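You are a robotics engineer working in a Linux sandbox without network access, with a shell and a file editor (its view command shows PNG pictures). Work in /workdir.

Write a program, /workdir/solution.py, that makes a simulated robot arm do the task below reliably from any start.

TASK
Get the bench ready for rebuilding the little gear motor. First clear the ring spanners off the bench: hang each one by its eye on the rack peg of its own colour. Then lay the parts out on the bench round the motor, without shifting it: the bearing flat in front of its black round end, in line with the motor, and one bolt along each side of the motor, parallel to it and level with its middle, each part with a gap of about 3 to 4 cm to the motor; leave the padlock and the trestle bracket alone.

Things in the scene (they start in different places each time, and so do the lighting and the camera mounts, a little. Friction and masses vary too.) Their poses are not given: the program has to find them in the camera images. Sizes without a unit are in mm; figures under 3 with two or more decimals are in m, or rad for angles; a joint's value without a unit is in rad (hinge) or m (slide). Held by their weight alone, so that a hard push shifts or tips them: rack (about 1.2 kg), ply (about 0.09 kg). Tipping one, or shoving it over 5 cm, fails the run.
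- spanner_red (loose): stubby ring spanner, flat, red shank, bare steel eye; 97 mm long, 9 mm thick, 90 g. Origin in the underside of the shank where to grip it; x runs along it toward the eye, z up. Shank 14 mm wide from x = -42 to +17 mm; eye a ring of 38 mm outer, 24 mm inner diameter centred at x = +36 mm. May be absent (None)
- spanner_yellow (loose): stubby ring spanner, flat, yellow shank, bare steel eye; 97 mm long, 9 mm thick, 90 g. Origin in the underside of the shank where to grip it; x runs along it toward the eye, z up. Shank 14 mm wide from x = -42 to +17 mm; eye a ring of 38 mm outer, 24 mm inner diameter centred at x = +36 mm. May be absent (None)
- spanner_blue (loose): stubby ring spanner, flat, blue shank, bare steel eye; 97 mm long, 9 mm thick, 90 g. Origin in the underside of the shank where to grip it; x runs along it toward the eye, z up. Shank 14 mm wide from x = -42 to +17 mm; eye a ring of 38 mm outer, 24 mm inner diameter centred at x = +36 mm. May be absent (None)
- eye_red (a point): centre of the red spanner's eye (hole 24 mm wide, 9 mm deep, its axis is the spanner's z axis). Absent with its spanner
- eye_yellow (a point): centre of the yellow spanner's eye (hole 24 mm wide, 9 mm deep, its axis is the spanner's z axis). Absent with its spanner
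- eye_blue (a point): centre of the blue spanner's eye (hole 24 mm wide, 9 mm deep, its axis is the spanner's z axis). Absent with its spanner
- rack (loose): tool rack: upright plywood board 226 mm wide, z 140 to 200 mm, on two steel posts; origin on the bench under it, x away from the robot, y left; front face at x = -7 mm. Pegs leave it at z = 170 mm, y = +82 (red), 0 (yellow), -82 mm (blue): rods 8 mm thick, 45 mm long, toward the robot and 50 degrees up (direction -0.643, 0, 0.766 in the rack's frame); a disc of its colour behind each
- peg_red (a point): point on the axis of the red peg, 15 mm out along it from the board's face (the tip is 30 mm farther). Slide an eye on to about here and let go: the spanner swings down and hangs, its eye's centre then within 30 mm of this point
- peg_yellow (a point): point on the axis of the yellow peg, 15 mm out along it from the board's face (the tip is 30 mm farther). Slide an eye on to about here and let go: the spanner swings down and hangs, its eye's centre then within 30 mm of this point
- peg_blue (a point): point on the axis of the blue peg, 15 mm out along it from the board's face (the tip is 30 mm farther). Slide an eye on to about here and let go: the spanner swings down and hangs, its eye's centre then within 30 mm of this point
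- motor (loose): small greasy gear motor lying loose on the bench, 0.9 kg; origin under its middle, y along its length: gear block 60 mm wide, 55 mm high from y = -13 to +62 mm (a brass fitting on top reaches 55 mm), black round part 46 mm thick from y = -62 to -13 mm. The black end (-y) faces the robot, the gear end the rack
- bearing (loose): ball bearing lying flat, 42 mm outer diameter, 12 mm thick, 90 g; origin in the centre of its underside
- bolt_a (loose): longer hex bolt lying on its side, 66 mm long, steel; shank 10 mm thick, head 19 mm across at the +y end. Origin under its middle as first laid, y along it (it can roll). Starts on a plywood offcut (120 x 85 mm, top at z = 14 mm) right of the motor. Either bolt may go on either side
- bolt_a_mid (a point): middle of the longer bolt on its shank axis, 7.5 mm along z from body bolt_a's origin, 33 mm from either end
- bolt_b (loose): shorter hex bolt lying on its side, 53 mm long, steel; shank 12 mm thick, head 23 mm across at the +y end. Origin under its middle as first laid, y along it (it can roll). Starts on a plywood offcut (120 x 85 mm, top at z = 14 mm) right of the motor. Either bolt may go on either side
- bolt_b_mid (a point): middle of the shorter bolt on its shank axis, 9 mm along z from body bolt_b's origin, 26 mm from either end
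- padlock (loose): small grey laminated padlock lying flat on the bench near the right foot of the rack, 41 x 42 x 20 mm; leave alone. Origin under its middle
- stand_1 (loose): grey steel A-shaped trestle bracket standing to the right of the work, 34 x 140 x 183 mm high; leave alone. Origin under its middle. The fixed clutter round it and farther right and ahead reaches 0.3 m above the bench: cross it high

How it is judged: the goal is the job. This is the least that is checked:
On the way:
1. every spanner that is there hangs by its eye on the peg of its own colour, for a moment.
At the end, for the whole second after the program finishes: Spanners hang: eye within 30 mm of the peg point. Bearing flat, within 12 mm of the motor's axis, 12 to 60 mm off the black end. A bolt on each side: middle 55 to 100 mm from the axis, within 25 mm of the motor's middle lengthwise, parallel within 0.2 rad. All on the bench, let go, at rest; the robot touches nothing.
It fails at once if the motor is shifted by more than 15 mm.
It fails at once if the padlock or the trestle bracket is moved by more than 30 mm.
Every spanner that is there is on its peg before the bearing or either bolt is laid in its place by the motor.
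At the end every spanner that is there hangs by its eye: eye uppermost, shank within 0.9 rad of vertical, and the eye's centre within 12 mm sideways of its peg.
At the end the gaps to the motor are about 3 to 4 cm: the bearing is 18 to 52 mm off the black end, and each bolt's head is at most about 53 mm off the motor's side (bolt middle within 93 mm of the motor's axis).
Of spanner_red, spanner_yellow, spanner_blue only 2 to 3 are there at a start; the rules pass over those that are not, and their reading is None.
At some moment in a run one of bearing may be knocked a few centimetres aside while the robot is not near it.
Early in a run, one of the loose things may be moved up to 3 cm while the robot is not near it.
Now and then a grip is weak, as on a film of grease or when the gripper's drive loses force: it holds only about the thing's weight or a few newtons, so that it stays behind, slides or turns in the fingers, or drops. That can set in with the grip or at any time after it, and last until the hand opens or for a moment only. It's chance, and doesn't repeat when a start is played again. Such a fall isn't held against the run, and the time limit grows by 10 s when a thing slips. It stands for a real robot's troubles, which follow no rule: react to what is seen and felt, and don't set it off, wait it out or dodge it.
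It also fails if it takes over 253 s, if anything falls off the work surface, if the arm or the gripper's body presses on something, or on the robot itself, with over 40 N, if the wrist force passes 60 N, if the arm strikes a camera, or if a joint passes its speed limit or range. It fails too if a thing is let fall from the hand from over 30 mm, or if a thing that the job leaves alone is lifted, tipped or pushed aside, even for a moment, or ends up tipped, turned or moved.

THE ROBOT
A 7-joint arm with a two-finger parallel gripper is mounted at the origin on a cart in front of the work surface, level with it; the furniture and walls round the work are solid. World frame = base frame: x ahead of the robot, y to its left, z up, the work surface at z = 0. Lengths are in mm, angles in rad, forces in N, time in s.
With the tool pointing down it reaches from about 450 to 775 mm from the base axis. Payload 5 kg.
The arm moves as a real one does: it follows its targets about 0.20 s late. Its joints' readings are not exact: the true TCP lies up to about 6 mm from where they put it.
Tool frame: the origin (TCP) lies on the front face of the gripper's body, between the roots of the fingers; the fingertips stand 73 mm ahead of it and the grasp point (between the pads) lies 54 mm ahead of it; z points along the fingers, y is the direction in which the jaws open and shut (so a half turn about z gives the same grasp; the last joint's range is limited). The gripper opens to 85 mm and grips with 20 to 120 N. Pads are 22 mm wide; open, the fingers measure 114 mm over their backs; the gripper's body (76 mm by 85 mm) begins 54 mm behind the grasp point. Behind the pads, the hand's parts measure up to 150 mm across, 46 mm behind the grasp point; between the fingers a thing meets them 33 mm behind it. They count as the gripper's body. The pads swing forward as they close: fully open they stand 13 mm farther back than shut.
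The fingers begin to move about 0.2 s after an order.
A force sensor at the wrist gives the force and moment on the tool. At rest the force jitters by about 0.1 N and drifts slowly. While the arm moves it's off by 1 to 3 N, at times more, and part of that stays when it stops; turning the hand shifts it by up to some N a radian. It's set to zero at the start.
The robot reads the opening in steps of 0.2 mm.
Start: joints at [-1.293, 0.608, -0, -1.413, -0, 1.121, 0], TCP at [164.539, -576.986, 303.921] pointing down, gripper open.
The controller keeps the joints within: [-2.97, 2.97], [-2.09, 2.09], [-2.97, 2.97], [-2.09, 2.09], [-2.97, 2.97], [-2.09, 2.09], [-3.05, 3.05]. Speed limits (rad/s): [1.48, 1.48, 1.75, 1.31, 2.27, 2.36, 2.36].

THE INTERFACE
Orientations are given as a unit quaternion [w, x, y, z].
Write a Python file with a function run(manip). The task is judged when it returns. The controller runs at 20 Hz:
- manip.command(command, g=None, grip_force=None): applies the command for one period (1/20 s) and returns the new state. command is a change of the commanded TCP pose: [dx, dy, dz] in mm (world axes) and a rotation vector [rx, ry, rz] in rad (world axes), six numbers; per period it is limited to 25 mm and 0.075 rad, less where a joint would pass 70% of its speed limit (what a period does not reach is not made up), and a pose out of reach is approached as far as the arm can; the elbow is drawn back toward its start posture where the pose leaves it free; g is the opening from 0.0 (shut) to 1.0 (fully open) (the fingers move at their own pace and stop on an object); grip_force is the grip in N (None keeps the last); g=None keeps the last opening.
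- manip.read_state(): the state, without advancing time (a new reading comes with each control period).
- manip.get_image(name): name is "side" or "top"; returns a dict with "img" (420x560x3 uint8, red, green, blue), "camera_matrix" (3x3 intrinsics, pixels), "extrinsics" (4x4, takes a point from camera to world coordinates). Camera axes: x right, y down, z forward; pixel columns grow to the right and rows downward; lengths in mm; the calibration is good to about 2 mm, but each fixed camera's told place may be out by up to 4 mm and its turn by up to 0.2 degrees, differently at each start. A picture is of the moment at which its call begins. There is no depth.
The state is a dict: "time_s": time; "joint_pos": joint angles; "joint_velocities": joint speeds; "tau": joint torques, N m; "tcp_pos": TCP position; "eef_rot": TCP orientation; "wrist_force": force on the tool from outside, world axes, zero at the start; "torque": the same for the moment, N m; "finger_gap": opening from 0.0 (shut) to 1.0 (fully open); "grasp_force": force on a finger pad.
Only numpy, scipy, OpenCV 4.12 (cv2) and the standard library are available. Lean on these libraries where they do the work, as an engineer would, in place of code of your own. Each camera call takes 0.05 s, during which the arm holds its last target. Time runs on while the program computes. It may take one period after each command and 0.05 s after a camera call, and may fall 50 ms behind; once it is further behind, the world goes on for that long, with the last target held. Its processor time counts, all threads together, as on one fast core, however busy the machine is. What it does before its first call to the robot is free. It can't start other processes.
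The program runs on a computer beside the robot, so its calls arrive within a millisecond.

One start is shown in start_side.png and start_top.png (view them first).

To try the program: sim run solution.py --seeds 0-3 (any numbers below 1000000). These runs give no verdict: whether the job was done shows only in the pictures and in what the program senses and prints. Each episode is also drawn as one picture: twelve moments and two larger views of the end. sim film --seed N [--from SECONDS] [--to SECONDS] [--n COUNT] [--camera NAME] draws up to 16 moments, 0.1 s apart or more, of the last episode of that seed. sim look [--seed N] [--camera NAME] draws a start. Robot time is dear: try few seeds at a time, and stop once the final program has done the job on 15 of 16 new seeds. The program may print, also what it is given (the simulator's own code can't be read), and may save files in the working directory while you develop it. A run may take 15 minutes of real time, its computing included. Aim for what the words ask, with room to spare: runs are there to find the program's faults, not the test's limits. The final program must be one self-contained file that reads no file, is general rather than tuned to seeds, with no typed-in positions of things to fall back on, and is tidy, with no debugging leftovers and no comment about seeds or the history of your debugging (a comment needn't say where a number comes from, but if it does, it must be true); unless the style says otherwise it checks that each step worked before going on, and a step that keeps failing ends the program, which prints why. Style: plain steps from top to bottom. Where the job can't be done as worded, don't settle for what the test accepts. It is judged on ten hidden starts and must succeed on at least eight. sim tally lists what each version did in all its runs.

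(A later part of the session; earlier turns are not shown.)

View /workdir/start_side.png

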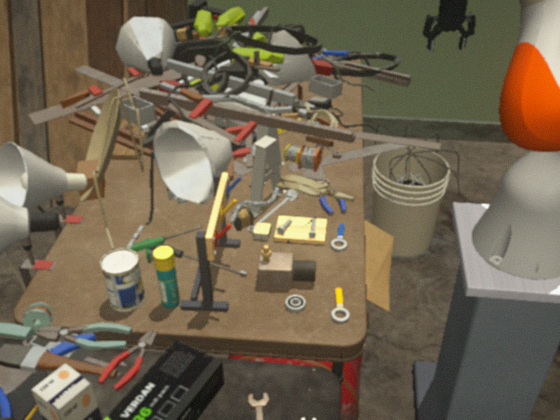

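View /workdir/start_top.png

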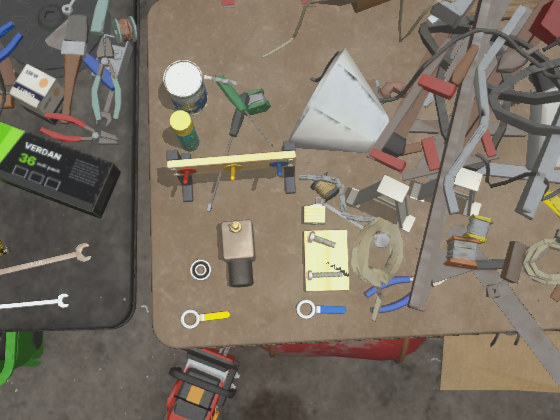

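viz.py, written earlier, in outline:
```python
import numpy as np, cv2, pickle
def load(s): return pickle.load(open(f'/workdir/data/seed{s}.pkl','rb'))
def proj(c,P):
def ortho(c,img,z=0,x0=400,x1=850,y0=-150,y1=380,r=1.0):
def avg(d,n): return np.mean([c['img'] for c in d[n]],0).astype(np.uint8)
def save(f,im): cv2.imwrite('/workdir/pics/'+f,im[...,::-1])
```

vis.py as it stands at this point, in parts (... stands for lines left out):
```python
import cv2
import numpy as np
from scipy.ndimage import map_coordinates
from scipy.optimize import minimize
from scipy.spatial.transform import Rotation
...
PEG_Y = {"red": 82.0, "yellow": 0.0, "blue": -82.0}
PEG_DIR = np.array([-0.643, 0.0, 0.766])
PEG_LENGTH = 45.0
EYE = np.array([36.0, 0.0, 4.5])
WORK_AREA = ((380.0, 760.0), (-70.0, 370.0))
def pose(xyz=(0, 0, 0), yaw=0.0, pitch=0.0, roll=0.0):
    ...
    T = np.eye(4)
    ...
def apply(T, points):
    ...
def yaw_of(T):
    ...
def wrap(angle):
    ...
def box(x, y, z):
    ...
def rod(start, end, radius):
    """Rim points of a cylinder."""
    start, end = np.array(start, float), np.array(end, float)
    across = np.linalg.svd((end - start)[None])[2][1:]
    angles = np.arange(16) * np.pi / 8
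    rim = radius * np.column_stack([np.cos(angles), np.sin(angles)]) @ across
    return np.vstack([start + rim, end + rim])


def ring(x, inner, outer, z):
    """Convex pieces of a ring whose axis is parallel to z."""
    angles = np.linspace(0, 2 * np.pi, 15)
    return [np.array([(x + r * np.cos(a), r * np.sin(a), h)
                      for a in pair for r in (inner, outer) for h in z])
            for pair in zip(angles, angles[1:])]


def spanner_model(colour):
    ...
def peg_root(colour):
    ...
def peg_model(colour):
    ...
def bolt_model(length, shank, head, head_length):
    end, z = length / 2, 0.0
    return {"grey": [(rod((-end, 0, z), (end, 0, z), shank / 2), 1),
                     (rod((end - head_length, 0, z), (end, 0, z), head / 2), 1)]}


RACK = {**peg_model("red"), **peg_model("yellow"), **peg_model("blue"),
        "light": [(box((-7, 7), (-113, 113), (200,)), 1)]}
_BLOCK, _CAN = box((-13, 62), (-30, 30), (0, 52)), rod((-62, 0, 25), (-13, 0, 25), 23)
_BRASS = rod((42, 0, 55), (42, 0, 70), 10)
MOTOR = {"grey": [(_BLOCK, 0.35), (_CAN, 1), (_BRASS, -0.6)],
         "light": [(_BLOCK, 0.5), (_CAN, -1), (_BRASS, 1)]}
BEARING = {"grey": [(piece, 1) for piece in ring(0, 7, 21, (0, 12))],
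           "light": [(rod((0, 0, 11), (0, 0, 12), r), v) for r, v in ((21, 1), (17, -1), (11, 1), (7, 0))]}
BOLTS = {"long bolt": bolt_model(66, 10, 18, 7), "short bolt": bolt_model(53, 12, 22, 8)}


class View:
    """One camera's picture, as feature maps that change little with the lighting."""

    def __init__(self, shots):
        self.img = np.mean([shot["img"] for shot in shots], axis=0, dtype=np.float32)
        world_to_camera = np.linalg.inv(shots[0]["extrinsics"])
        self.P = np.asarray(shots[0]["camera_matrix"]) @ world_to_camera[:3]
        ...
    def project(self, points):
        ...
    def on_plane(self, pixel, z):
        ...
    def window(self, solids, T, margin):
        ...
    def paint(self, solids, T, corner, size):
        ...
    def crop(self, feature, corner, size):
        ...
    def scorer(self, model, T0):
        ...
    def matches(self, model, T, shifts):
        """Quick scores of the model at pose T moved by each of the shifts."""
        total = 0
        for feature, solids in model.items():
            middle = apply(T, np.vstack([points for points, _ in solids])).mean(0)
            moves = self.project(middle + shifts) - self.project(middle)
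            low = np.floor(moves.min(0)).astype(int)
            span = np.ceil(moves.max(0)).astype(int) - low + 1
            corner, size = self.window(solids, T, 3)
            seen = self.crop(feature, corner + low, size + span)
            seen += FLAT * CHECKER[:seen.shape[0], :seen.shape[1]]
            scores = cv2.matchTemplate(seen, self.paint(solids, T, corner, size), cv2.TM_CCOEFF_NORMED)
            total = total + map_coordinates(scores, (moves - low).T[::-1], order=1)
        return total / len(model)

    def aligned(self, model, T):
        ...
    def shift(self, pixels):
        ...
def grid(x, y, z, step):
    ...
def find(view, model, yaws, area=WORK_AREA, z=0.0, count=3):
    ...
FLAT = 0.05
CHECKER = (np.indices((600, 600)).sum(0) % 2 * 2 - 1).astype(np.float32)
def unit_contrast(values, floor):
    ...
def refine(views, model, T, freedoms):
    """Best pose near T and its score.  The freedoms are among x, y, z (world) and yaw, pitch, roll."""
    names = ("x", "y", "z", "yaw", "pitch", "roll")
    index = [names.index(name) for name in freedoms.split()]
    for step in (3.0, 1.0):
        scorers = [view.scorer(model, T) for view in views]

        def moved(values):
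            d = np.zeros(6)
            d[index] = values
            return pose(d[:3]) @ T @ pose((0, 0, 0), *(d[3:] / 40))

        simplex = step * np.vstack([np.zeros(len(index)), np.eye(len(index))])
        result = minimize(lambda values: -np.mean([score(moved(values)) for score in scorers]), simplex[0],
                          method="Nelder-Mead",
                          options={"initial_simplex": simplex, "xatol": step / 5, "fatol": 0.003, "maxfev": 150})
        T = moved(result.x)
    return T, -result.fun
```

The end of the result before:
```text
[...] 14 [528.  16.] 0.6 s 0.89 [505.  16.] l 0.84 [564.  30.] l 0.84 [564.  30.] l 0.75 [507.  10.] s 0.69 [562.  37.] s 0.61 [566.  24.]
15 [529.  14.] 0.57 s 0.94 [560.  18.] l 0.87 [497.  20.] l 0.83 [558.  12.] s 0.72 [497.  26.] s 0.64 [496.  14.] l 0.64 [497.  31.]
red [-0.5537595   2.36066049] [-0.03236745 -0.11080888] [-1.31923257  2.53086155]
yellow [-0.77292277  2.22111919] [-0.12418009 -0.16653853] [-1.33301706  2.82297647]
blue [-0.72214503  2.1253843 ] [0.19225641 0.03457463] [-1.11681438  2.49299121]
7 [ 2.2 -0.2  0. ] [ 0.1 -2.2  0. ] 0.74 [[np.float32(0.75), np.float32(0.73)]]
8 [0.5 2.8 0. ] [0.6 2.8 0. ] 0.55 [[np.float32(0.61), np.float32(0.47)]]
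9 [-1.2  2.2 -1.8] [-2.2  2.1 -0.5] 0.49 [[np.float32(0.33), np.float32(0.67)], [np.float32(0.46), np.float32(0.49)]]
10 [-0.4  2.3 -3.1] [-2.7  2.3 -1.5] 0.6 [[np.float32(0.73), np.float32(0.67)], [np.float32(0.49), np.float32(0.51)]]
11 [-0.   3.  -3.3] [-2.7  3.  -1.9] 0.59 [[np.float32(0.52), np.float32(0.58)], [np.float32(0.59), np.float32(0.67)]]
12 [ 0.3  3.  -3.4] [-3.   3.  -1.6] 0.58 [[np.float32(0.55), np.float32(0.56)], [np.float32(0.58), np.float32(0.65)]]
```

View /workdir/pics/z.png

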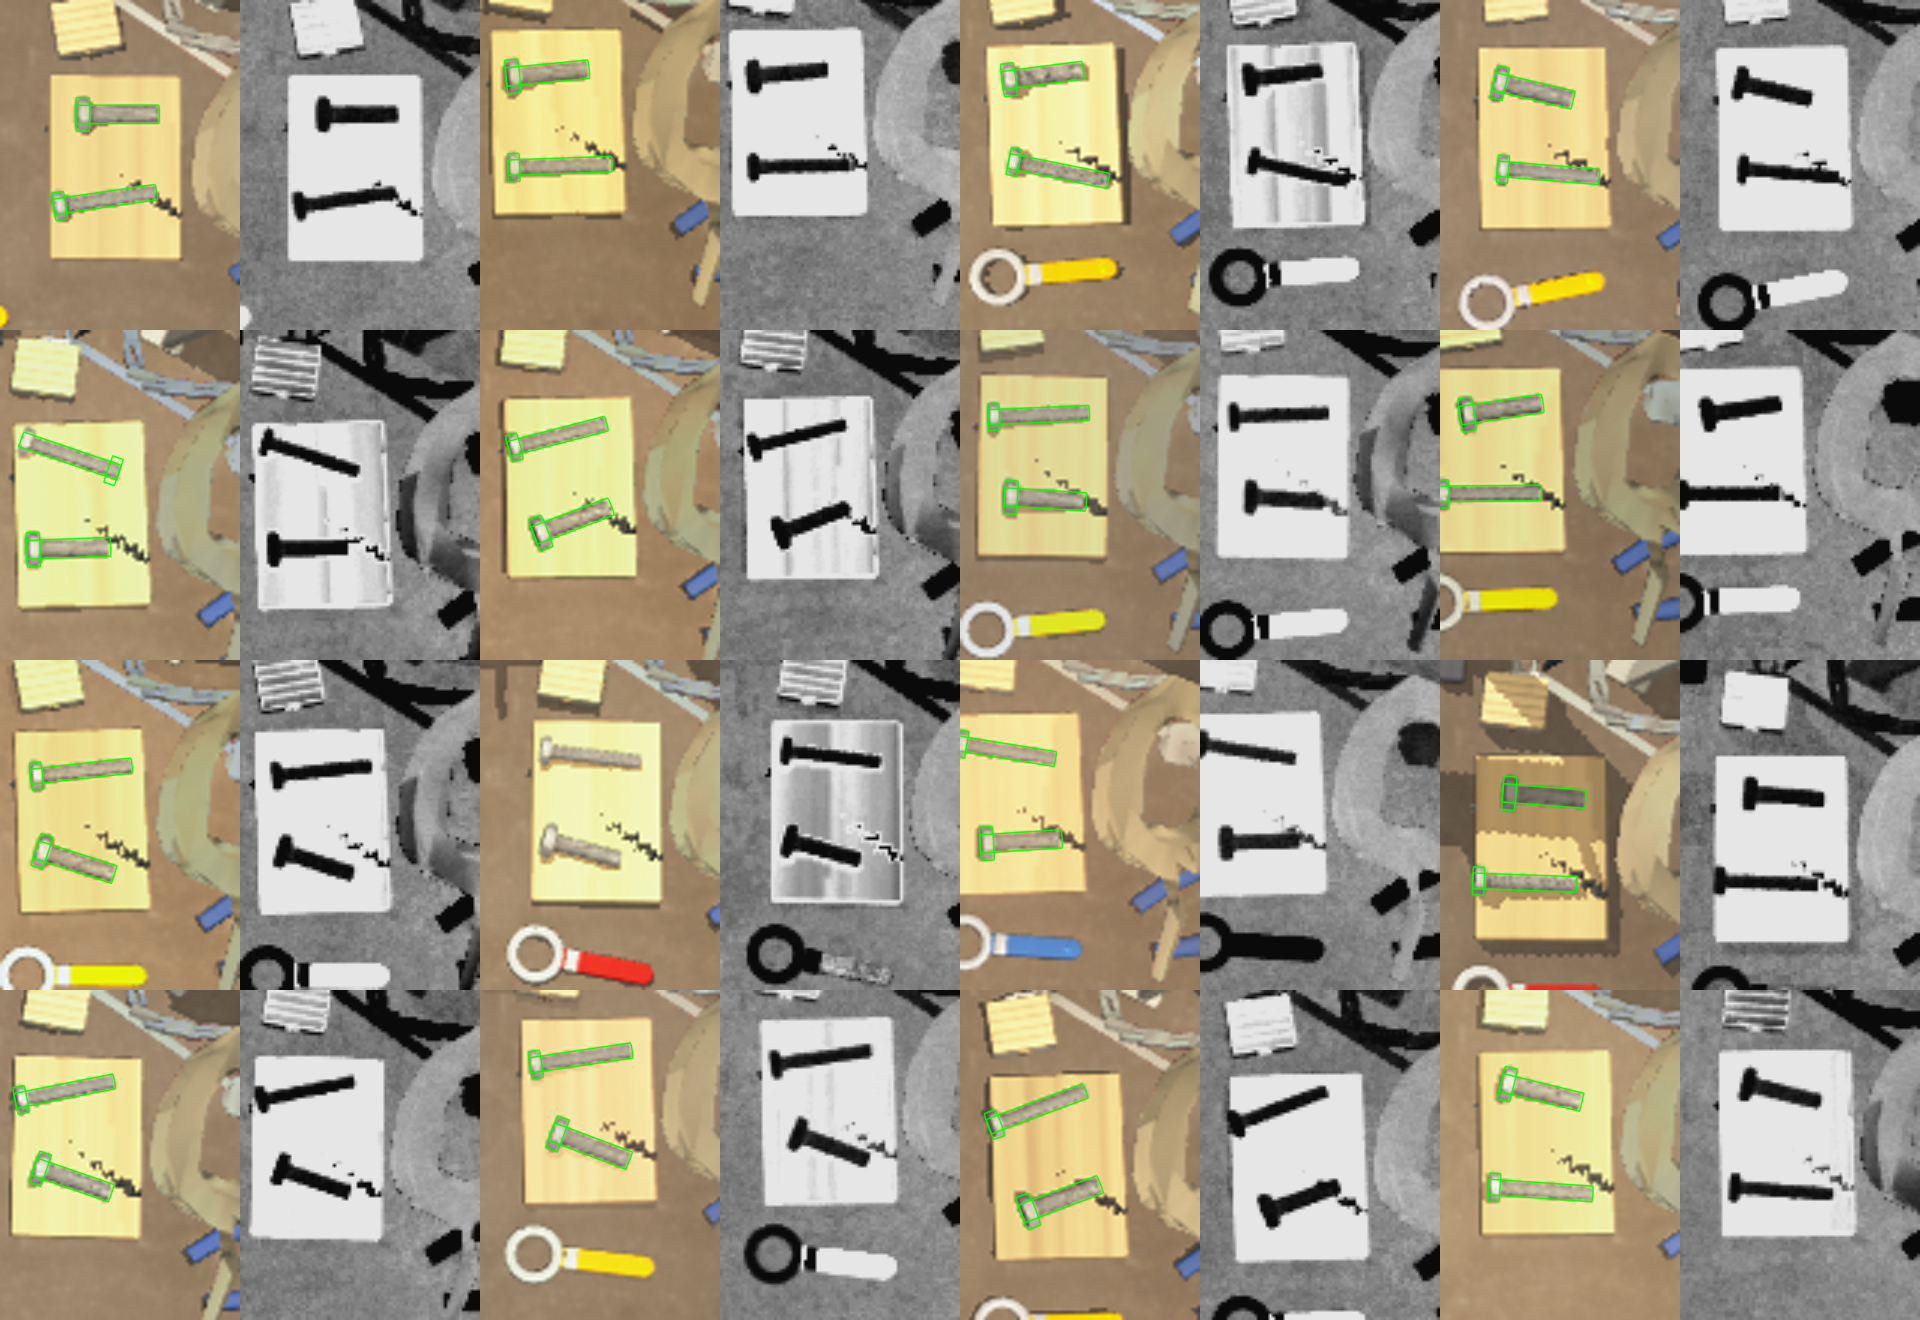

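```bash
cd /workdir; cat > solution.py <<'E'
"""Hang the ring spanners on their pegs, then lay the bearing and bolts out round the motor.

Things are found by painting simple 3-D models of them into the camera pictures and moving the
models until they match.  Poses are 4x4 transforms in the top camera's idea of the world, in mm.
The hand's frame has its origin at the grasp point, z back along the fingers, y across the jaws.
"""
from collections import namedtuple
from itertools import product

import cv2
import numpy as np
from scipy.ndimage import map_coordinates
from scipy.optimize import minimize
from scipy.spatial.transform import Rotation

cv2.setNumThreads(1)

RATE = 20
LAST_START = 232.0          # no new attempt is begun after this time
TRIES = 5
WORK_AREA = ((385.0, 740.0), (-60.0, 360.0))
PEG_Y = {"red": 82.0, "yellow": 0.0, "blue": -82.0}
PEG_DIR = np.array([-0.643, 0.0, 0.766])
PEG_LENGTH = 45.0
EYE = (36.0, 0.0, 4.5)      # in the spanner's frame
HANG_TILT = 0.70            # puts the eye's axis along the peg
PLY_TOP = 14.0
BOLT_AXIS_HEIGHT = 7.5
BEARING_PLACE = (-62.0 - 35.0 - 21.0, 0.0, 0.0)     # motor frame: half motor, gap, radius
BOLT_OFFSET = 75.0          # from the motor's axis: gaps of 35 mm at the head, 40 mm at the shank
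GRIP, LIGHT_GRIP = 60.0, 25.0


class Setback(Exception):
    """An attempt went wrong; another look and another try may put it right."""


class GiveUp(Exception):
    """The job cannot go on."""


# ---------------------------------------------------------------- geometry

def pose(xyz=(0, 0, 0), yaw=0.0, pitch=0.0, roll=0.0):
    T = np.eye(4)
    T[:3, :3] = Rotation.from_euler("ZYX", [yaw, pitch, roll]).as_matrix()
    T[:3, 3] = xyz
    return T


def apply(T, points):
    return np.asarray(points, float) @ T[:3, :3].T + T[:3, 3]


def relative(frame, T):
    return np.linalg.inv(frame) @ T


def yaw_of(T):
    return np.arctan2(T[1, 0], T[0, 0])


def wrap(angle):
    return (angle + np.pi) % (2 * np.pi) - np.pi


def apart(A, B):
    return np.linalg.norm(A[:2, 3] - B[:2, 3])


def grid(x, y, z, step):
    axes = [np.arange(low, high + step / 2, step) for low, high in (x, y, z)]
    return np.stack(np.meshgrid(*axes), -1).reshape(-1, 3)


def box(x, y, z):
    return np.array(list(product(x, y, z)), float)


def rod(start, end, radius):
    """Rim points of a cylinder."""
    start, end = np.array(start, float), np.array(end, float)
    across = np.linalg.svd((end - start)[None])[2][1:]
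    angles = np.arange(16) * np.pi / 8
    rim = radius * np.column_stack([np.cos(angles), np.sin(angles)]) @ across
    return np.vstack([start + rim, end + rim])


def ring(x, inner, outer, z):
    """Convex pieces of a ring whose axis is parallel to z."""
    angles = np.linspace(0, 2 * np.pi, 15)
    return [np.array([(x + r * np.cos(a), r * np.sin(a), h) for a in pair for r in (inner, outer) for h in z])
            for pair in zip(angles, angles[1:])]


def distance(points, boxes):
    """Least distance from the points to any of the boxes, each given as (pose, corner points)."""
    least = np.inf
    for T, corners in boxes:
        local = (points - T[:3, 3]) @ T[:3, :3]
        outside = np.maximum(np.maximum(corners.min(0) - local, local - corners.max(0)), 0)
        least = min(least, np.sqrt((outside ** 2).sum(1).min()))
    return least


# ---------------------------------------------------------------- models
# A model gives, for each feature map, the convex solids to paint and the value to paint them with.
# In every model x runs lengthwise: toward the eye, the bolt's head or the motor's gear end.

def plain(solids):
    return [(points, 1) for points in solids]


def peg_root(colour):
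    return np.array([-7.0, PEG_Y[colour], 170.0])


def peg_solids(colour):
    root = peg_root(colour)
    return plain([rod(root, root - (1, 0, 0), 16), rod(root, root + PEG_LENGTH * PEG_DIR, 4)])


def bolt_model(length, shank, head):
    end = length / 2
    return {"steel": plain([rod((-end, 0, 0), (end, 0, 0), shank / 2), rod((end - 7.5, 0, 0), (end, 0, 0), head / 2)])}


RING = plain(ring(EYE[0], 12, 19, (0.5, 8.5)))
SHANK = box((-41, 7), (-7, 7), (0, 9))
SPANNERS = {colour: {"grey": RING + plain([box((9, 19), (-7, 7), (0, 9))]), colour: plain([SHANK])}
            for colour in PEG_Y}
HELD_EYE = {"grey": RING, "light": RING}
PEGS = {colour: peg_solids(colour) for colour in PEG_Y}
RACK = {**PEGS, "light": plain([box((-7, 7), (-113, 113), (200,))])}
BLOCK = box((-13, 62), (-30, 30), (0, 55))
CAN = rod((-62, 0, 25), (-13, 0, 25), 23)
BRASS = rod((44, 0, 55), (44, 0, 75), 10)
MOTOR = {"grey": [(BLOCK, 0.35), (CAN, 1), (BRASS, -0.6)], "light": [(BLOCK, 0.5), (CAN, -1), (BRASS, 1)]}
BEARING = {"grey": plain(ring(0, 7, 21, (0, 12))),
           "light": [(rod((0, 0, 11), (0, 0, 12), r), value) for r, value in ((21, 1), (17, -1), (11, 1), (7, 0))]}
BOLTS = [bolt_model(66, 10, 18), bolt_model(53, 12, 22)]
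PLY = {"pale": plain([box((-60, 60), (-42.5, 42.5), (PLY_TOP,))])}
PADLOCK = {"pale": plain([box((-17, 17), (-21, 21), (0, 20))])}

# Boxes that the hand must stay out of, in each thing's own frame.
MOTOR_BOXES = [BLOCK, CAN, box((32, 58), (-12, 12), (55, 88))]
RACK_BOXES = [box((-7, 25), (-115, 115), (0, 205)), box((-40, 0), (-100, 100), (160, 210)),
              box((-22, 0), (-100, 100), (85, 160)),
              box((-45, 60), (88, 114), (0, 12)), box((-45, 60), (-114, -88), (0, 12))]
SPANNER_BOXES = [box((-42, 17), (-7, 7), (0, 9)), box((17, 55), (-19, 19), (0, 9))]
BEARING_BOXES = [box((-21, 21), (-21, 21), (0, 12))]
BOLT_BOXES = [box((-33, 33), (-6, 6), (-7, 6)), box((19, 33), (-11, 11), (-7, 12))]
PLY_BOXES = [box((-60, 60), (-42.5, 42.5), (0, PLY_TOP))]
PADLOCK_BOXES = [box((-18, 34), (-22, 22), (0, 20))]

Thing = namedtuple("Thing", "pose model boxes")


# ---------------------------------------------------------------- vision

FLAT = 0.05     # contrast under which a patch of a feature map counts as blank
CHECKER = (np.indices((600, 600)).sum(0) % 2 * 2 - 1).astype(np.float32)
ANY_YAW = np.arange(36) * np.pi / 18
SMALL_YAW = np.linspace(-0.3, 0.3, 9)


def ramp(value, low, high):
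    return np.clip((value - low) / (high - low), 0, 1)


def unit_contrast(values, floor):
    values = values - values.mean()
    return values / np.sqrt(values @ values + floor ** 2 * values.size)


def model_points(model):
    return np.vstack([points for solids in model.values() for points, _ in solids])


class View:
    """One camera's picture, as feature maps that change little with the lighting."""

    def __init__(self, shots):
        self.P = np.asarray(shots[0]["camera_matrix"]) @ np.linalg.inv(shots[0]["extrinsics"])[:3]
        r, g, b = cv2.split(np.mean([shot["img"] for shot in shots], axis=0, dtype=np.float32) + 4)
        total = r + g + b
        corners = self.project(box(*WORK_AREA, (0,))).astype(int)
        (u0, v0), (u1, v1) = corners.min(0), corners.max(0)
        cool, warm, light = (value - np.median(value[v0:v1, u0:u1])        # compared with the bench
                             for value in (np.log(b / r), np.log(g / b), np.log(total)))
        blue = ramp((b - r) / total, 0.05, 0.25)
        self.maps = {"red": ramp((r - np.maximum(g, b)) / total, 0.15, 0.40),
                     "yellow": ramp((np.minimum(r, g) - b) / total, 0.19, 0.36),
                     "blue": blue,
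                     "grey": np.clip(cool, -0.1, 0.4) * (1 - blue) / 0.35,
                     "steel": ramp(-warm, 0.01, 0.10) * ramp(light, -0.9, -0.5),
                     "pale": np.maximum(ramp(np.abs(warm), 0.04, 0.10), ramp(light, 0.25, 0.45)),
                     "light": light}

    def project(self, points):
        p = np.asarray(points, float) @ self.P[:, :3].T + self.P[:, 3]
        return p[..., :2] / p[..., 2:]

    def shift(self, pixels):
        """Correct the calibration by a shift of the picture."""
        self.P[:2] += np.outer(pixels, self.P[2])

    def window(self, solids, T, margin):
        pixels = self.project(apply(T, np.vstack([points for points, _ in solids])))
        corner = np.floor(pixels.min(0)).astype(int) - margin
        return corner, np.ceil(pixels.max(0)).astype(int) + margin + 1 - corner

    def crop(self, feature, corner, size):
        return cv2.getRectSubPix(self.maps[feature], tuple(size), tuple(corner + (size - 1) / 2))

    def paint(self, solids, T, corner, size):
        fine = 4
        canvas = np.zeros((size[1] * fine, size[0] * fine), np.float32)
        P = self.P @ T
        for points, value in solids:
            p = points @ P[:, :3].T + P[:, 3]
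            pixels = ((p[:, :2] / p[:, 2:] - corner + 0.5) * fine - 0.5) * 16
            cv2.fillConvexPoly(canvas, cv2.convexHull(pixels.round().astype(np.int32)), value, shift=4)
        return cv2.GaussianBlur(cv2.resize(canvas, tuple(size), interpolation=cv2.INTER_AREA), (3, 3), 0.6)

    def scorer(self, model, T0):
        """A function that gives the picture's correlation with the model at a pose near T0."""
        layers = []
        for feature, solids in model.items():
            corner, size = self.window(solids, T0, 5)
            shape = self.paint(plain(points for points, _ in solids), T0, corner, size) > 0.3
            near = cv2.dilate(shape.astype(np.uint8), np.ones((9, 9), np.uint8)) > 0
            layers.append((solids, corner, size, near, unit_contrast(self.crop(feature, corner, size)[near], FLAT)))
        return lambda T: float(np.mean([unit_contrast(self.paint(solids, T, corner, size)[near], 1e-3) @ seen
                                        for solids, corner, size, near, seen in layers]))

    def matches(self, model, T, shifts):
        """Quick scores of the model at pose T moved by each of the shifts."""
        total = 0
        for feature, solids in model.items():
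            middle = apply(T, model_points({feature: solids})).mean(0)
            moves = self.project(middle + shifts) - self.project(middle)
            low = np.floor(moves.min(0)).astype(int)
            span = np.ceil(moves.max(0)).astype(int) - low + 1
            corner, size = self.window(solids, T, 3)
            seen = self.crop(feature, corner + low, size + span)
            seen += FLAT * CHECKER[:seen.shape[0], :seen.shape[1]]      # keeps blank patches from scoring
            scores = cv2.matchTemplate(seen, self.paint(solids, T, corner, size), cv2.TM_CCOEFF_NORMED)
            total = total + map_coordinates(scores, (moves - low).T[::-1], order=1)
        return total / len(model)

    def misalignment(self, model, T):
        """How far, in pixels, a thing of known pose shows from where it should, and the match's score."""
        seen, score = find_near([self], model, T, (16, 22, 0))
        middle = model_points(model).mean(0)
        return self.project(apply(seen, middle)) - self.project(apply(T, middle)), score


def refine(views, model, T, freedoms):
    """The best pose near T and its score; freedoms are among x, y, z (world) and yaw, pitch, roll (own)."""
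    index = [("x", "y", "z", "yaw", "pitch", "roll").index(name) for name in freedoms.split()]

    def moved(start, values):
        d = np.zeros(6)
        d[index] = values
        return pose(d[:3]) @ start @ pose((0, 0, 0), *(d[3:] / 40))

    for step in (3.0, 1.0):
        scorers = [view.scorer(model, T) for view in views]
        simplex = step * np.vstack([np.zeros(len(index)), np.eye(len(index))])
        best = minimize(lambda values: -np.mean([score(moved(T, values)) for score in scorers]), simplex[0],
                        method="Nelder-Mead",
                        options={"initial_simplex": simplex, "xatol": step / 5, "fatol": 0.003, "maxfev": 150})
        T = moved(T, best.x)
    return T, -best.fun


def find_near(views, model, T, reach):
    """The best shifted pose within reach of T, and its score."""
    shifts = grid(*[(-r, r) for r in reach], 2)
    best = sum(view.matches(model, T, shifts) for view in views).argmax()
    return refine(views, model, pose(shifts[best]) @ T, "x y z" if reach[2] else "x y")


def find_all(view, model, yaws, count, area=WORK_AREA, z=0.0):
    """The best few places in the area for a model lying level at height z: (pose, score), best first."""
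    middle = np.append(np.mean(area, axis=1), z)
    shifts = grid(*area, (z, z), 2.5) - middle
    scores = np.array([view.matches(model, pose(middle, yaw), shifts) for yaw in yaws])
    best, found = scores.max(0), []
    for _ in range(count):
        i = best.argmax()
        found.append(refine([view], model, pose(middle + shifts[i], yaws[scores[:, i].argmax()]), "x y yaw"))
        best[np.linalg.norm(shifts - shifts[i], axis=1) < 22] = -1
    return sorted(found, key=lambda match: -match[1])


def find(view, model, boxes, yaws, least, area=WORK_AREA):
    T, score = find_all(view, model, yaws, 2, area)[0]
    return Thing(T, model, boxes) if score > least else None


def around(point, reach):
    return [(value - reach, value + reach) for value in point[:2]]


class Scene:
    """Everything on the bench, as seen with the arm out of the way."""

    def __init__(self, top, side):
        self.top, self.side = top, side
        self.rack = find(top, RACK, RACK_BOXES, SMALL_YAW, 0.5)
        self.motor = find(top, MOTOR, MOTOR_BOXES, SMALL_YAW, 0.5)
        if self.rack is None or self.motor is None:
            raise GiveUp("cannot find the rack and the motor")
        motor, rack = self.motor.pose, self.rack.pose
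        self.ply = find(top, PLY, PLY_BOXES, SMALL_YAW, 0.4, around(apply(motor, (0, -160, 0)), 90))
        self.padlock = find(top, PADLOCK, PADLOCK_BOXES, SMALL_YAW, 0.3, around(apply(rack, (-55, -140, 0)), 45))
        self.bearing = find(top, BEARING, BEARING_BOXES, [0.0], 0.65)
        lying = {colour: find(top, model, SPANNER_BOXES, ANY_YAW, 0.68) for colour, model in SPANNERS.items()}
        self.spanners = {colour: thing for colour, thing in lying.items() if thing}
        self.bolts = self.find_bolts()

    def on_ply(self, T):
        return self.ply is not None and np.all(np.abs(relative(self.ply.pose, T)[:2, 3]) < (60, 42.5))

    def find_bolts(self):
        area = ((WORK_AREA[0][0], self.motor.pose[0, 3] + 70), (-25.0, WORK_AREA[1][1]))
        matches = [(score, T, model) for model in BOLTS
                   for T, score in find_all(self.top, model, ANY_YAW, 5, area, BOLT_AXIS_HEIGHT)]
        others = [(thing.pose, corners) for thing in (self.motor, self.bearing, self.padlock, *self.spanners.values())
                  if thing for corners in thing.boxes]
        bolts = []
        for score, T, model in sorted(matches, key=lambda match: -match[0]):
            if score < 0.62 or distance(T[None, :3, 3], others) < 3:
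                continue
            if self.on_ply(T):
                T, _ = refine([self.top], model, pose((0, 0, PLY_TOP)) @ T, "x y yaw")
            bolts.append(Thing(T, model, BOLT_BOXES))
            others.append((T, box((-45, 45), (-6, 6), (-30, 30))))
        return bolts[:2]

    def obstacles(self, *but):
        things = [self.rack, self.motor, self.ply, self.padlock, self.bearing, *self.spanners.values(), *self.bolts]
        return [(thing.pose, corners) for thing in things
                if thing and not any(thing is other for other in but) for corners in thing.boxes]

    def hangs(self, colour):
        """Whether the shank of this colour shows, about upright, under its peg."""
        model = {colour: plain([SHANK])}
        T = self.rack.pose @ pose(peg_root(colour) + (-3, 0, -36), 0, -np.pi / 2)
        score = find_near([self.side], model, T, (10, 10, 0))[1]
        print("DBG hang score", colour, round(score, 2))
        return colour not in self.spanners and score > 0.45


# ---------------------------------------------------------------- the arm

TCP = np.array([[1, 0, 0, 0], [0, -1, 0, 0], [0, 0, -1, 54], [0, 0, 0, 1]], float)    # in the hand's frame
SHOULDER = np.array([0.0, 0.0, 360.0])
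WRIST = (0.0, 0.0, 281.0)           # in the hand's frame
MIN_STRETCH = 414.0                 # shoulder to wrist, just short of the elbow's limit
MAX_TWIST = 2.6                     # hand's yaw either side of straight outward
PARK = pose((330, 370, 170), 0.8)   # clear of both cameras' view of the work
TRAVEL_HEIGHT = 130.0


def stretch(H):
    return np.linalg.norm(apply(H, WRIST) - SHOULDER)


def twist(H):
    return wrap(yaw_of(H) - np.arctan2(H[1, 3], H[0, 3]))


def coordinates(H):
    """x, y, z, yaw, pitch, roll, with the yaw in the turn that the last joint can reach."""
    _, pitch, roll = Rotation.from_matrix(H[:3, :3]).as_euler("ZYX")
    return np.append(H[:3, 3], (np.arctan2(H[1, 3], H[0, 3]) + twist(H), pitch, roll))


def back(H, length):
    return H @ pose((0, 0, length))


def upright(H):
    """The travelling pose from which H is approached: hand straight down, above the parts, short of the rack."""
    x, y, z = back(H, 50)[:3, 3]
    return pose((min(x, 550.0), y, max(z, TRAVEL_HEIGHT)), yaw_of(H))


def hand_points(opening):
    """Points on the outside of the hand and wrist at an opening of the jaws."""
    half = opening / 2
    tip = -19 + 57.5 - np.sqrt(57.5 ** 2 - (half - 5.5) ** 2)      # the pads draw back as they open
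    outline = np.array([(half, tip), (half + 8, tip), (half + 8, tip + 18), (half + 15, tip + 24),
                        (half + 16, tip + 38), (half + 33, tip + 49), (65 + half / 5, 72), (60, 88)])
    edge = np.vstack([np.linspace(a, b, 4) for a, b in zip(outline, outline[1:])])
    fingers = [(x * (11 if z < 15 else 19), side * y, z) for y, z in edge for side in (-1, 1) for x in (-1, 0, 1)]
    body = [rod((0, 0, z), (0, 0, z + 15), radius)
            for z, radius in ((54, 42), (84, 43), (114, 43), (144, 52), (174, 60), (204, 70), (240, 85))]
    return np.vstack([fingers, *body])


class Robot:
    def __init__(self, manip):
        self.manip = manip
        self.state = manip.read_state()
        self.offset = np.zeros(3)       # camera's position minus the robot's own reading
        self.holding = False
        self.sent = self.reading()

    def reading(self):
        T = pose(self.state["tcp_pos"])
        T[:3, :3] = Rotation.from_quat(np.roll(self.state["eef_rot"], -1)).as_matrix()
        return T

    def hand(self):
        return pose(self.offset) @ self.reading() @ np.linalg.inv(TCP)

    def target(self):
        return pose(self.offset) @ self.sent @ np.linalg.inv(TCP)

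    def gap(self):
        return 85 * self.state["finger_gap"]

    def look(self):
        top = View([self.manip.get_image("top")])
        return top, View([self.manip.get_image("side") for _ in range(3)])

    def step(self, H=None, opening=None, force=None):
        """One control period, aiming the hand at H."""
        T = self.sent if H is None else pose(-self.offset) @ H @ TCP
        turn = Rotation.from_matrix(T[:3, :3] @ self.sent[:3, :3].T).as_rotvec()
        self.state = self.manip.command(np.append(T[:3, 3] - self.sent[:3, 3], turn),
                                        g=None if opening is None else opening / 85, grip_force=force)
        self.sent = T
        if self.holding and self.gap() < 4:
            self.holding = False
            raise Setback("it slipped out of the fingers")

    def wait(self, seconds):
        for _ in range(round(seconds * RATE)):
            self.step()

    def glide(self, H, speed=280.0):
        """Send a smooth move to H, without waiting for the arm to catch up."""
        start, end = coordinates(self.target()), coordinates(H)
        time = max(np.linalg.norm((end - start)[:3]) / speed, np.linalg.norm((end - start)[3:]) / 0.8)
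        count = int(max(1.4 * time, 0.8 * np.sqrt(time)) * RATE) + 1
        for u in np.arange(1, count + 1) / count:
            at = start + (end - start) * (3 * u ** 2 - 2 * u ** 3)
            way = pose(at[:3], *at[3:])
            outward = (apply(way, WRIST) - SHOULDER) / stretch(way)
            self.step(pose(outward * max(MIN_STRETCH - stretch(way), 0)) @ way)

    def move(self, H, speed=280.0):
        """Go to H and come to rest there, making up what the controller's speed limit cut off."""
        for _ in range(3):
            self.glide(H, speed)
            self.wait(0.25)
            for _ in range(RATE):
                before = self.reading()
                self.step()
                if np.abs(self.reading() - before)[:3, 3].max() < 0.2:
                    break
            miss = relative(self.sent, self.reading())
            if np.linalg.norm(miss[:3, 3]) < 1.0 and Rotation.from_matrix(miss[:3, :3]).magnitude() < 0.01:
                return
            print("DBG miss", miss[:3, 3].round(1), self.state["joint_pos"].round(2))
            self.sent = self.reading()
        raise Setback("the arm does not get to where it is sent")

    def creep(self, H, speed, limit):
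        """Slide slowly to H.  On meeting more than the limit in force, ease off and return where that was."""
        start, baseline = self.target(), self.state["wrist_force"]
        way = H[:3, 3] - start[:3, 3]
        count = int(np.linalg.norm(way) / speed * RATE) + 1
        for i in range(1, count + 5):
            self.step(pose(way * min(i / count, 1)) @ start)
            if np.linalg.norm(self.state["wrist_force"] - baseline) > limit:
                contact, away = self.hand(), -way / np.linalg.norm(way)
                print("DBG contact", (self.state["wrist_force"] - baseline).round(1), "short", (contact - H)[:3, 3].round(1))
                self.step(pose(6 * away) @ contact)
                self.step(pose(away) @ contact)
                self.wait(0.3)
                return contact
        return None

    def jaws(self, opening, force=None):
        """Open or shut the jaws and wait until they stop."""
        self.holding = False
        self.step(opening=opening, force=force)
        self.wait(0.3)
        for _ in range(2 * RATE):
            before = self.gap()
            self.wait(0.1)
            if abs(self.gap() - before) < 0.5:
                break

    def park(self):
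        self.glide(back(self.target(), 50), 150)
        self.glide(upright(back(self.target(), -50)))
        self.move(PARK, 350)


def choose(hands, opening, obstacles, floor=0.0):
    """The first hand pose that is in reach and has room all the way in; failing that, the one with most room."""
    points = hand_points(opening)
    sweep = np.vstack([points + (0, 0, length) for length in (0, 15, 30, 50)])
    best, most = None, 2.0
    for rank, H in enumerate(hands):
        H = pose((0, 0, max(0, floor + 1.2 - apply(H, points)[:, 2].min()))) @ H
        if abs(twist(H)) > MAX_TWIST or min(stretch(H), stretch(back(H, 50))) < MIN_STRETCH:
            continue
        room = distance(apply(H, sweep), obstacles)
        if room > 7:
            print("DBG choose", rank, round(room, 1))
            return H
        if room > most + 1:
            best, most = H, room
    print("DBG choose best", most)
    if best is None:
        raise Setback("there is no room for the hand")
    return best


# ---------------------------------------------------------------- handling

LEANS = sorted(product((0, 0.3, -0.3, 0.55, -0.55, 0.75, -0.75), (0, 0.1, -0.1, 0.22, -0.22)),
               key=lambda lean: abs(lean[0]) + abs(lean[1]))


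def grasps(T, spots):
    """Hand poses for (place, yaw) spots at fingertip level on a thing, the least leaning first."""
    return (T @ pose(place, yaw, pitch, roll) @ pose((0, 0, 19)) for pitch, roll in LEANS for place, yaw in spots)


def survey(robot):
    robot.park()
    return Scene(*robot.look())


def pick(robot, scene, thing, H, opening, widths):
    """Grip a thing with the hand at H.  Returns the thing's pose in the hand's frame."""
    was, score = scene.side.misalignment(thing.model, thing.pose)
    robot.step(opening=opening, force=GRIP)
    robot.glide(upright(H), 350)
    robot.move(back(H, 50))
    now, _ = robot.look()[1].misalignment(thing.model, thing.pose)
    print("DBG side check", was.round(1), now.round(1), round(score, 2), round(_, 2))
    if score > 0.6 and np.linalg.norm(now - was) > 2.5:
        raise Setback("it has moved")
    robot.move(back(H, 12), 100)
    contact = robot.creep(H, 9, 5)
    if contact is not None and contact[2, 3] > H[2, 3] + 3:
        raise Setback("a finger came down on something")
    held = relative(robot.hand(), thing.pose)
    robot.jaws(0)
    print("DBG grip", round(robot.gap(), 1), round(robot.state["grasp_force"], 1), robot.state["wrist_force"].round(1))
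    if not widths[0] < robot.gap() < widths[1]:
        gap = robot.gap()
        robot.jaws(opening)
        raise Setback(f"the jaws closed to {gap:.0f} mm")
    robot.holding = True
    return held


def set_down(robot, H, opening, slow=7.0):
    """Lower what is held to the bench, feeling the way over the last part, and let go."""
    robot.step(force=LIGHT_GRIP)
    robot.move(pose((0, 0, slow)) @ H, 100)
    robot.creep(H, 7, 4)
    robot.jaws(opening)


def clear_spots(scene, *but):
    """Places on the open bench in front of and beside the motor, the roomiest first."""
    obstacles = scene.obstacles(*but)
    spots = apply(scene.motor.pose, grid((-110, 10), (-120, 120), (0, 0), 20))
    return sorted(spots[spots[:, 0] > 440], key=lambda spot: -distance(spot[None], obstacles))


def feel_bench(robot, scene):
    """Touch the bench with the shut fingers to learn the error in the robot's height."""
    spot = clear_spots(scene)[0]
    H = pose(spot + (0, 0, 19))
    robot.step(opening=0)
    robot.glide(upright(H), 350)
    robot.move(back(H, 8), 150)
    contact = robot.creep(back(H, -9), 3.5, 3)
    if contact is None:
        raise GiveUp("cannot feel the bench")
    robot.offset[2] += H[2, 3] - contact[2, 3]
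    print("DBG touch", spot.round(), robot.offset)


def learn_offset(robot, expected, seen):
    """The jaws centre what they hold, so an eye seen off to one side shows an error between camera and robot."""
    across = robot.hand()[:3, 1] * (1, 1, 0)
    error = across @ (apply(seen, EYE) - apply(expected, EYE))
    robot.offset += np.clip(error, -10, 10) * across
    print("DBG offset", robot.offset.round(1))


def lay_aside(robot, scene, spanner, held, slow):
    """Put a badly held spanner down on the open bench, to be picked up afresh."""
    obstacles = scene.obstacles(spanner)
    outline = grid((-42, 55), (-18, 18), (4, 4), 12)
    places = [pose(spot, yaw) for spot in clear_spots(scene, spanner) for yaw in np.arange(-2, 4) * np.pi / 4]
    places = [T for T in places if apply(T, outline)[:, 0].min() > 405]
    places.sort(key=lambda T: -min(distance(apply(T, outline), obstacles), 25))
    opening = robot.gap() + 14
    H = choose((T @ np.linalg.inv(held) for T in places[:40]), opening, obstacles)
    robot.glide(back(robot.target(), 50), 100)
    robot.glide(upright(back(robot.target(), -50)), 200)
    robot.glide(upright(H), 200)
    set_down(robot, H, opening, slow)


def eye_at_peg(rack, colour, along, below=0.0):
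    """The spanner's pose with its eye on the line of the peg, so far out along it and so far under it."""
    return rack @ pose(peg_root(colour) + along * PEG_DIR, 0, -HANG_TILT) @ pose(-np.add(EYE, (below, 0, 0)))


def hang_spanner(robot, scene, colour):
    spanner, rack = scene.spanners[colour], scene.rack.pose

    # Grip the shank.
    opening = 42
    spots = [((x, 0, 2), yaw) for x in (-2, -12, -26) for yaw in (0, np.pi)]
    H = choose(grasps(spanner.pose, spots), opening, scene.obstacles(spanner))
    held = pick(robot, scene, spanner, H, opening, (8, 17))
    if held[0, 0] < np.cos(0.15) or held[0, 3] > 15:
        lay_aside(robot, scene, spanner, held, 7)
        raise Setback("it lay awkwardly and has been moved into the open")

    # Lift it and check the robot against the side camera.
    shift, score = scene.side.misalignment(spanner.model, spanner.pose)
    robot.move(back(H, 30), 100)
    side = robot.look()[1]
    side.shift(shift)
    expected = robot.hand() @ held
    seen, match = find_near([side], HELD_EYE, expected, (12, 14, 0))
    print("DBG lifted", (seen - expected)[:3, 3].round(1), round(score, 2), round(match, 2))
    if score > 0.6 and match > 0.55 and abs(np.sin(yaw_of(H))) > 0.9:
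        learn_offset(robot, expected, seen)

    # Carry it low beside the motor, then up to just beyond the peg's tip.
    lane = 85 if relative(scene.motor.pose, rack @ pose(peg_root(colour)))[1, 3] > 30 else -85
    robot.glide(pose(apply(scene.motor.pose, (-75, lane, 0))[:2].tolist() + [65], yaw_of(rack)), 200)
    ready = eye_at_peg(rack, colour, PEG_LENGTH + 22) @ np.linalg.inv(held)
    robot.glide(pose((0, 0, 70)) @ robot.target(), 200)
    robot.move(ready, 200)

    # See where the eye really is.
    top, side = robot.look()
    side.shift(scene.side.misalignment({colour: PEGS[colour]}, rack)[0])
    expected = robot.hand() @ held
    seen, match = find_near([top, side], HELD_EYE, expected, (20, 14, 20))
    slid = relative(expected, seen)[:3, 3]
    print("DBG eye", slid.round(1), round(match, 2), robot.state["joint_pos"].round(2))
    if match < 0.35 or np.abs(slid).max() > 13:
        lay_aside(robot, scene, spanner, held, 40)
        raise Setback("it turned in the fingers")
    learn_offset(robot, expected, seen)
    grip = np.linalg.inv(relative(robot.hand(), seen))

    # Slide the eye down the peg and let go.
    robot.move(eye_at_peg(rack, colour, PEG_LENGTH + 10) @ grip, 60)
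    if robot.creep(eye_at_peg(rack, colour, 28, 3) @ grip, 18, 3) is not None:
        along = relative(rack, robot.hand() @ np.linalg.inv(grip) @ pose(EYE))[:3, 3] - peg_root(colour)
        if along @ PEG_DIR > PEG_LENGTH - 8:
            lay_aside(robot, scene, spanner, held, 20)
            raise Setback("the eye did not go over the peg")
    robot.jaws(36)
    robot.wait(0.3)


def bearing_error(scene):
    """How far the bearing is from its place, in mm."""
    if scene.bearing is None:
        return np.inf
    print("DBG bearing", (relative(scene.motor.pose, scene.bearing.pose)[:2, 3] - BEARING_PLACE[:2]).round(1))
    return np.abs(relative(scene.motor.pose, scene.bearing.pose)[:2, 3] - BEARING_PLACE[:2]).max()


def bolt_error(scene, bolt, side):
    """How far a bolt is from the place on the left (1) or right (-1), scaled to mm sideways."""
    T = relative(scene.motor.pose, bolt.pose)
    return max(abs(T[1, 3] - side * BOLT_OFFSET), abs(T[0, 3]) / 2, 55 * abs(T[1, 0]))


def carry(robot, scene, H):
    """Carry what is held to above H, keeping low and going round the motor's black end."""
    motor = scene.motor.pose
    robot.glide(back(robot.target(), 32), 100)
    start, end = robot.target(), back(H, 32)
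    (x0, y0), (x1, y1) = relative(motor, start)[:2, 3], relative(motor, end)[:2, 3]
    height = max(start[2, 3], end[2, 3])
    front = BEARING_PLACE[0]
    if y0 * y1 < 0 and max(x0, x1) > front + 20:
        robot.glide(pose(apply(motor, (front, np.sign(y0) * max(abs(y0), 85), height)), yaw_of(start)), 200)
        robot.glide(pose(apply(motor, (front, np.sign(y1) * 85, height)), yaw_of(end)), 200)
    elif x1 < front + 20 < x0:
        robot.glide(pose(apply(motor, (front, y0, height)), yaw_of(start)), 200)
    robot.glide(pose((0, 0, height - end[2, 3])) @ end, 200)


def lay_bearing(robot, scene):
    bearing, motor = scene.bearing, scene.motor.pose
    if bearing is None:
        raise Setback("cannot see it")
    obstacles = scene.obstacles(bearing)
    level = pose(bearing.pose[:3, 3], yaw_of(motor))
    spots = [((0, 0, 1.2), yaw) for yaw in np.pi / 8 * np.array([0, 1, -1, 2, -2, 3, -3, 4, -4])]
    H = choose(grasps(level, spots), 64, obstacles)
    places = [motor @ pose(BEARING_PLACE, yaw_of(motor) - yaw_of(H) + turn) @ relative(level, H)
              for turn in (0, 0.4, -0.4, 0.8, -0.8, 1.6, -1.6)]
    goal = choose(places, 56, obstacles)
    pick(robot, scene, bearing, H, 64, (35, 46))
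    carry(robot, scene, goal)
    set_down(robot, goal, 56)


def lay_bolt(robot, scene, side):
    spare = [bolt for bolt in scene.bolts if bolt_error(scene, bolt, -side) > 12]
    if not spare:
        raise Setback("cannot see a bolt for it")
    motor = scene.motor.pose
    bolt = min(spare, key=lambda bolt: apart(bolt.pose, motor @ pose((0, side * BOLT_OFFSET, 0))))
    floor = PLY_TOP if scene.on_ply(bolt.pose) else 0.0
    obstacles = scene.obstacles(bolt, scene.ply) if floor else scene.obstacles(bolt)
    spots = [((2, 0, 2 - BOLT_AXIS_HEIGHT), yaw) for yaw in sorted((0, np.pi), key=lambda turn: -np.sin(yaw_of(bolt.pose) + turn))]
    H = choose(grasps(bolt.pose, spots), 32, obstacles, floor)

    # The hand leans away from the motor, turning the bolt about its own axis, so that its knuckles clear the block.
    grip = relative(bolt.pose, H)
    flips = sorted((0, np.pi), key=lambda flip: -np.cos(flip + yaw_of(grip)))
    places = [motor @ pose((0, side * BOLT_OFFSET, BOLT_AXIS_HEIGHT), 0, 0, -side * lean) @ pose(yaw=flip) @ grip
              for flip in flips for lean in (0, 0.1, 0.2, 0.3, 0.4)]
    goal = choose(places, 21, scene.obstacles(bolt))
    pick(robot, scene, bolt, H, 32, (6, 16))
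    carry(robot, scene, goal)
    set_down(robot, goal, 21)


# ---------------------------------------------------------------- the job

def ensure(robot, scene, name, done, act):
    """Act and look again until the step is seen to be done.  Returns the latest scene."""
    reason = None
    for tries in range(TRIES + 1):
        if done(scene, tries):
            return scene
        if tries == TRIES or robot.state["time_s"] > LAST_START:
            raise GiveUp(f"{name}: not done after {tries} tries and {robot.state['time_s']:.0f} s ({reason})")
        try:
            act(scene)
            reason = "it was not in place afterwards"
            print(f"{robot.state['time_s']:5.1f} s  {name}: let go")
        except Setback as setback:
            reason = str(setback)
            print(f"{robot.state['time_s']:5.1f} s  {name}: {reason}")
        scene = survey(robot)


def do_job(robot):
    # Note which spanners there are, cross the clutter high and feel for the bench.
    scene = Scene(*robot.look())
    colours = sorted(scene.spanners, key=lambda colour: -scene.spanners[colour].pose[1, 3])
    start = robot.hand()
    robot.glide(pose((start[0, 3], start[1, 3] + 70, 360), yaw_of(start)))
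    robot.glide(pose((420, -250, 360), -0.5), 400)
    robot.glide(pose((470, 100, 300)), 400)
    robot.move(PARK, 350)
    feel_bench(robot, Scene(*robot.look()))
    scene = survey(robot)

    def hang(scene, colour):
        if colour not in scene.spanners:
            raise Setback("cannot see it")
        hang_spanner(robot, scene, colour)

    def bolt_laid(scene, side, tries):
        print("DBG bolts", [(relative(scene.motor.pose, b.pose)[:2, 3].round(1), round(yaw_of(relative(scene.motor.pose, b.pose)), 2)) for b in scene.bolts])
        return any(bolt_error(scene, bolt, side) < 5 + tries for bolt in scene.bolts)

    # Go through the steps again until a whole round finds nothing left to put right.
    while True:
        before = scene
        for colour in colours:
            scene = ensure(robot, scene, f"{colour} spanner",
                           lambda s, tries: s.hangs(colour), lambda s: hang(s, colour))
        scene = ensure(robot, scene, "bearing",
                       lambda s, tries: bearing_error(s) < 5 + tries, lambda s: lay_bearing(robot, s))
        for name, side in (("right bolt", -1), ("left bolt", 1)):
            scene = ensure(robot, scene, name,
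                           lambda s, tries: bolt_laid(s, side, tries), lambda s: lay_bolt(robot, s, side))
        if scene is before:
            return


def run(manip):
    robot = Robot(manip)
    try:
        do_job(robot)
        print("Done: the spanners hang and the parts are laid out.")
    except (GiveUp, Setback) as reason:
        print("Stopped:", reason)
E
cat > t4.py <<'E'
from viz import load
from solution import *
import solution,time
np.set_printoptions(suppress=True,linewidth=200)
for s in range(16):
    d=load(s);t=time.process_time(); sc=Scene(View(d['top'][:1]),View(d['side']))
    f=lambda t: None if t is None else tuple(t.pose[:2,3].round().astype(int).tolist())+(round(float(yaw_of(t.pose)),2),)
    print(s,round(time.process_time()-t,2),'m',f(sc.motor),'ply',f(sc.ply),'pad',f(sc.padlock),'b',f(sc.bearing),list(sc.spanners),[f(b) for b in sc.bolts])
E
python3 t4.py
```

```text
0 1.15 m (561, 193, 0.08) ply (532, 13, 0.0) pad (628, 30, 0.15) b (524, 264, 0.09) ['yellow', 'blue'] [(565, 11, 1.58), (510, 19, 1.72)]
1 1.17 m (546, 187, -0.04) ply (526, 17, -0.0) pad (619, 37, -0.13) b (525, 272, 0.01) ['red', 'blue'] [(558, 23, 1.64), (497, 18, 1.58)]
2 1.15 m (558, 190, -0.1) ply (533, 13, 0.0) pad (630, 31, 0.13) b (527, 261, 0.04) ['red', 'yellow', 'blue'] [(572, 19, 1.68), (508, 12, 1.35)]
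3 1.15 m (545, 179, -0.08) ply (529, 9, -0.0) pad (628, 25, 0.06) b (513, 263, 0.05) ['red', 'yellow', 'blue'] [(560, 15, 1.31), (506, 7, 1.48)]
4 1.2 m (543, 195, -0.01) ply (524, 13, 0.0) pad (623, 32, -0.16) b (509, 266, 0.05) ['red', 'blue'] [(502, 23, 1.58), (562, 20, 1.23)]
5 1.2 m (551, 184, -0.13) ply (528, 12, -0.0) pad (628, 33, -0.13) b (509, 264, 0.03) ['yellow', 'blue'] [(505, 12, 1.9), (561, 20, 1.79)]
6 1.17 m (562, 186, -0.03) ply (531, 11, 0.01) pad (629, 33, 0.16) b (519, 264, 0.04) ['red', 'yellow', 'blue'] [(508, 9, 1.54), (563, 14, 1.64)]
7 1.2 m (550, 193, 0.1) ply (531, 13, -0.0) pad (627, 30, 0.14) b (510, 257, 0.1) ['red', 'yellow', 'blue'] [(564, 10, 1.72), (509, 20, 1.57)]
8 1.16 m (558, 181, -0.02) ply (528, 11, 0.0) pad (625, 29, 0.13) b (512, 256, 0.05) ['red', 'yellow', 'blue'] [(500, 17, 1.25), (560, 11, 1.65)]
9 1.19 m (562, 195, 0.13) ply (535, 14, -0.0) pad (629, 29, -0.03) b (534, 268, 0.05) ['red', 'yellow', 'blue'] [(508, 23, 1.31), (570, 18, 1.46)]
10 1.12 m (552, 188, 0.03) ply (530, 14, 0.0) pad (627, 33, -0.09) b (516, 268, 0.09) ['red', 'yellow', 'blue'] [(504, 14, 1.59), (563, 22, 1.39)]
11 1.19 m (540, 192, -0.09) ply (523, 11, 0.0) pad (621, 28, -0.1) b (511, 259, 0.03) ['red', 'yellow', 'blue'] [(556, 10, 1.49), (500, 22, 1.54)]
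12 1.19 m (550, 180, -0.1) ply (529, 14, -0.0) pad (628, 29, -0.11) b (526, 259, 0.09) ['red', 'yellow'] [(565, 23, 1.79), (506, 18, 1.27)]
13 1.17 m (556, 190, 0.02) ply (532, 12, 0.0) pad (628, 34, -0.13) b (529, 267, 0.08) ['yellow', 'blue'] [(565, 17, 1.7), (507, 12, 1.2)]
14 1.17 m (552, 190, 0.06) ply (528, 17, 0.0) pad (623, 38, 0.14) b (513, 269, 0.06) ['red', 'yellow', 'blue'] [(565, 30, 1.9), (506, 16, 1.89)]
15 1.12 m (549, 176, -0.02) ply (529, 15, 0.01) pad (625, 32, -0.06) b (511, 263, 0.07) ['yellow', 'blue'] [(560, 18, 1.32), (496, 19, 1.49)]
```

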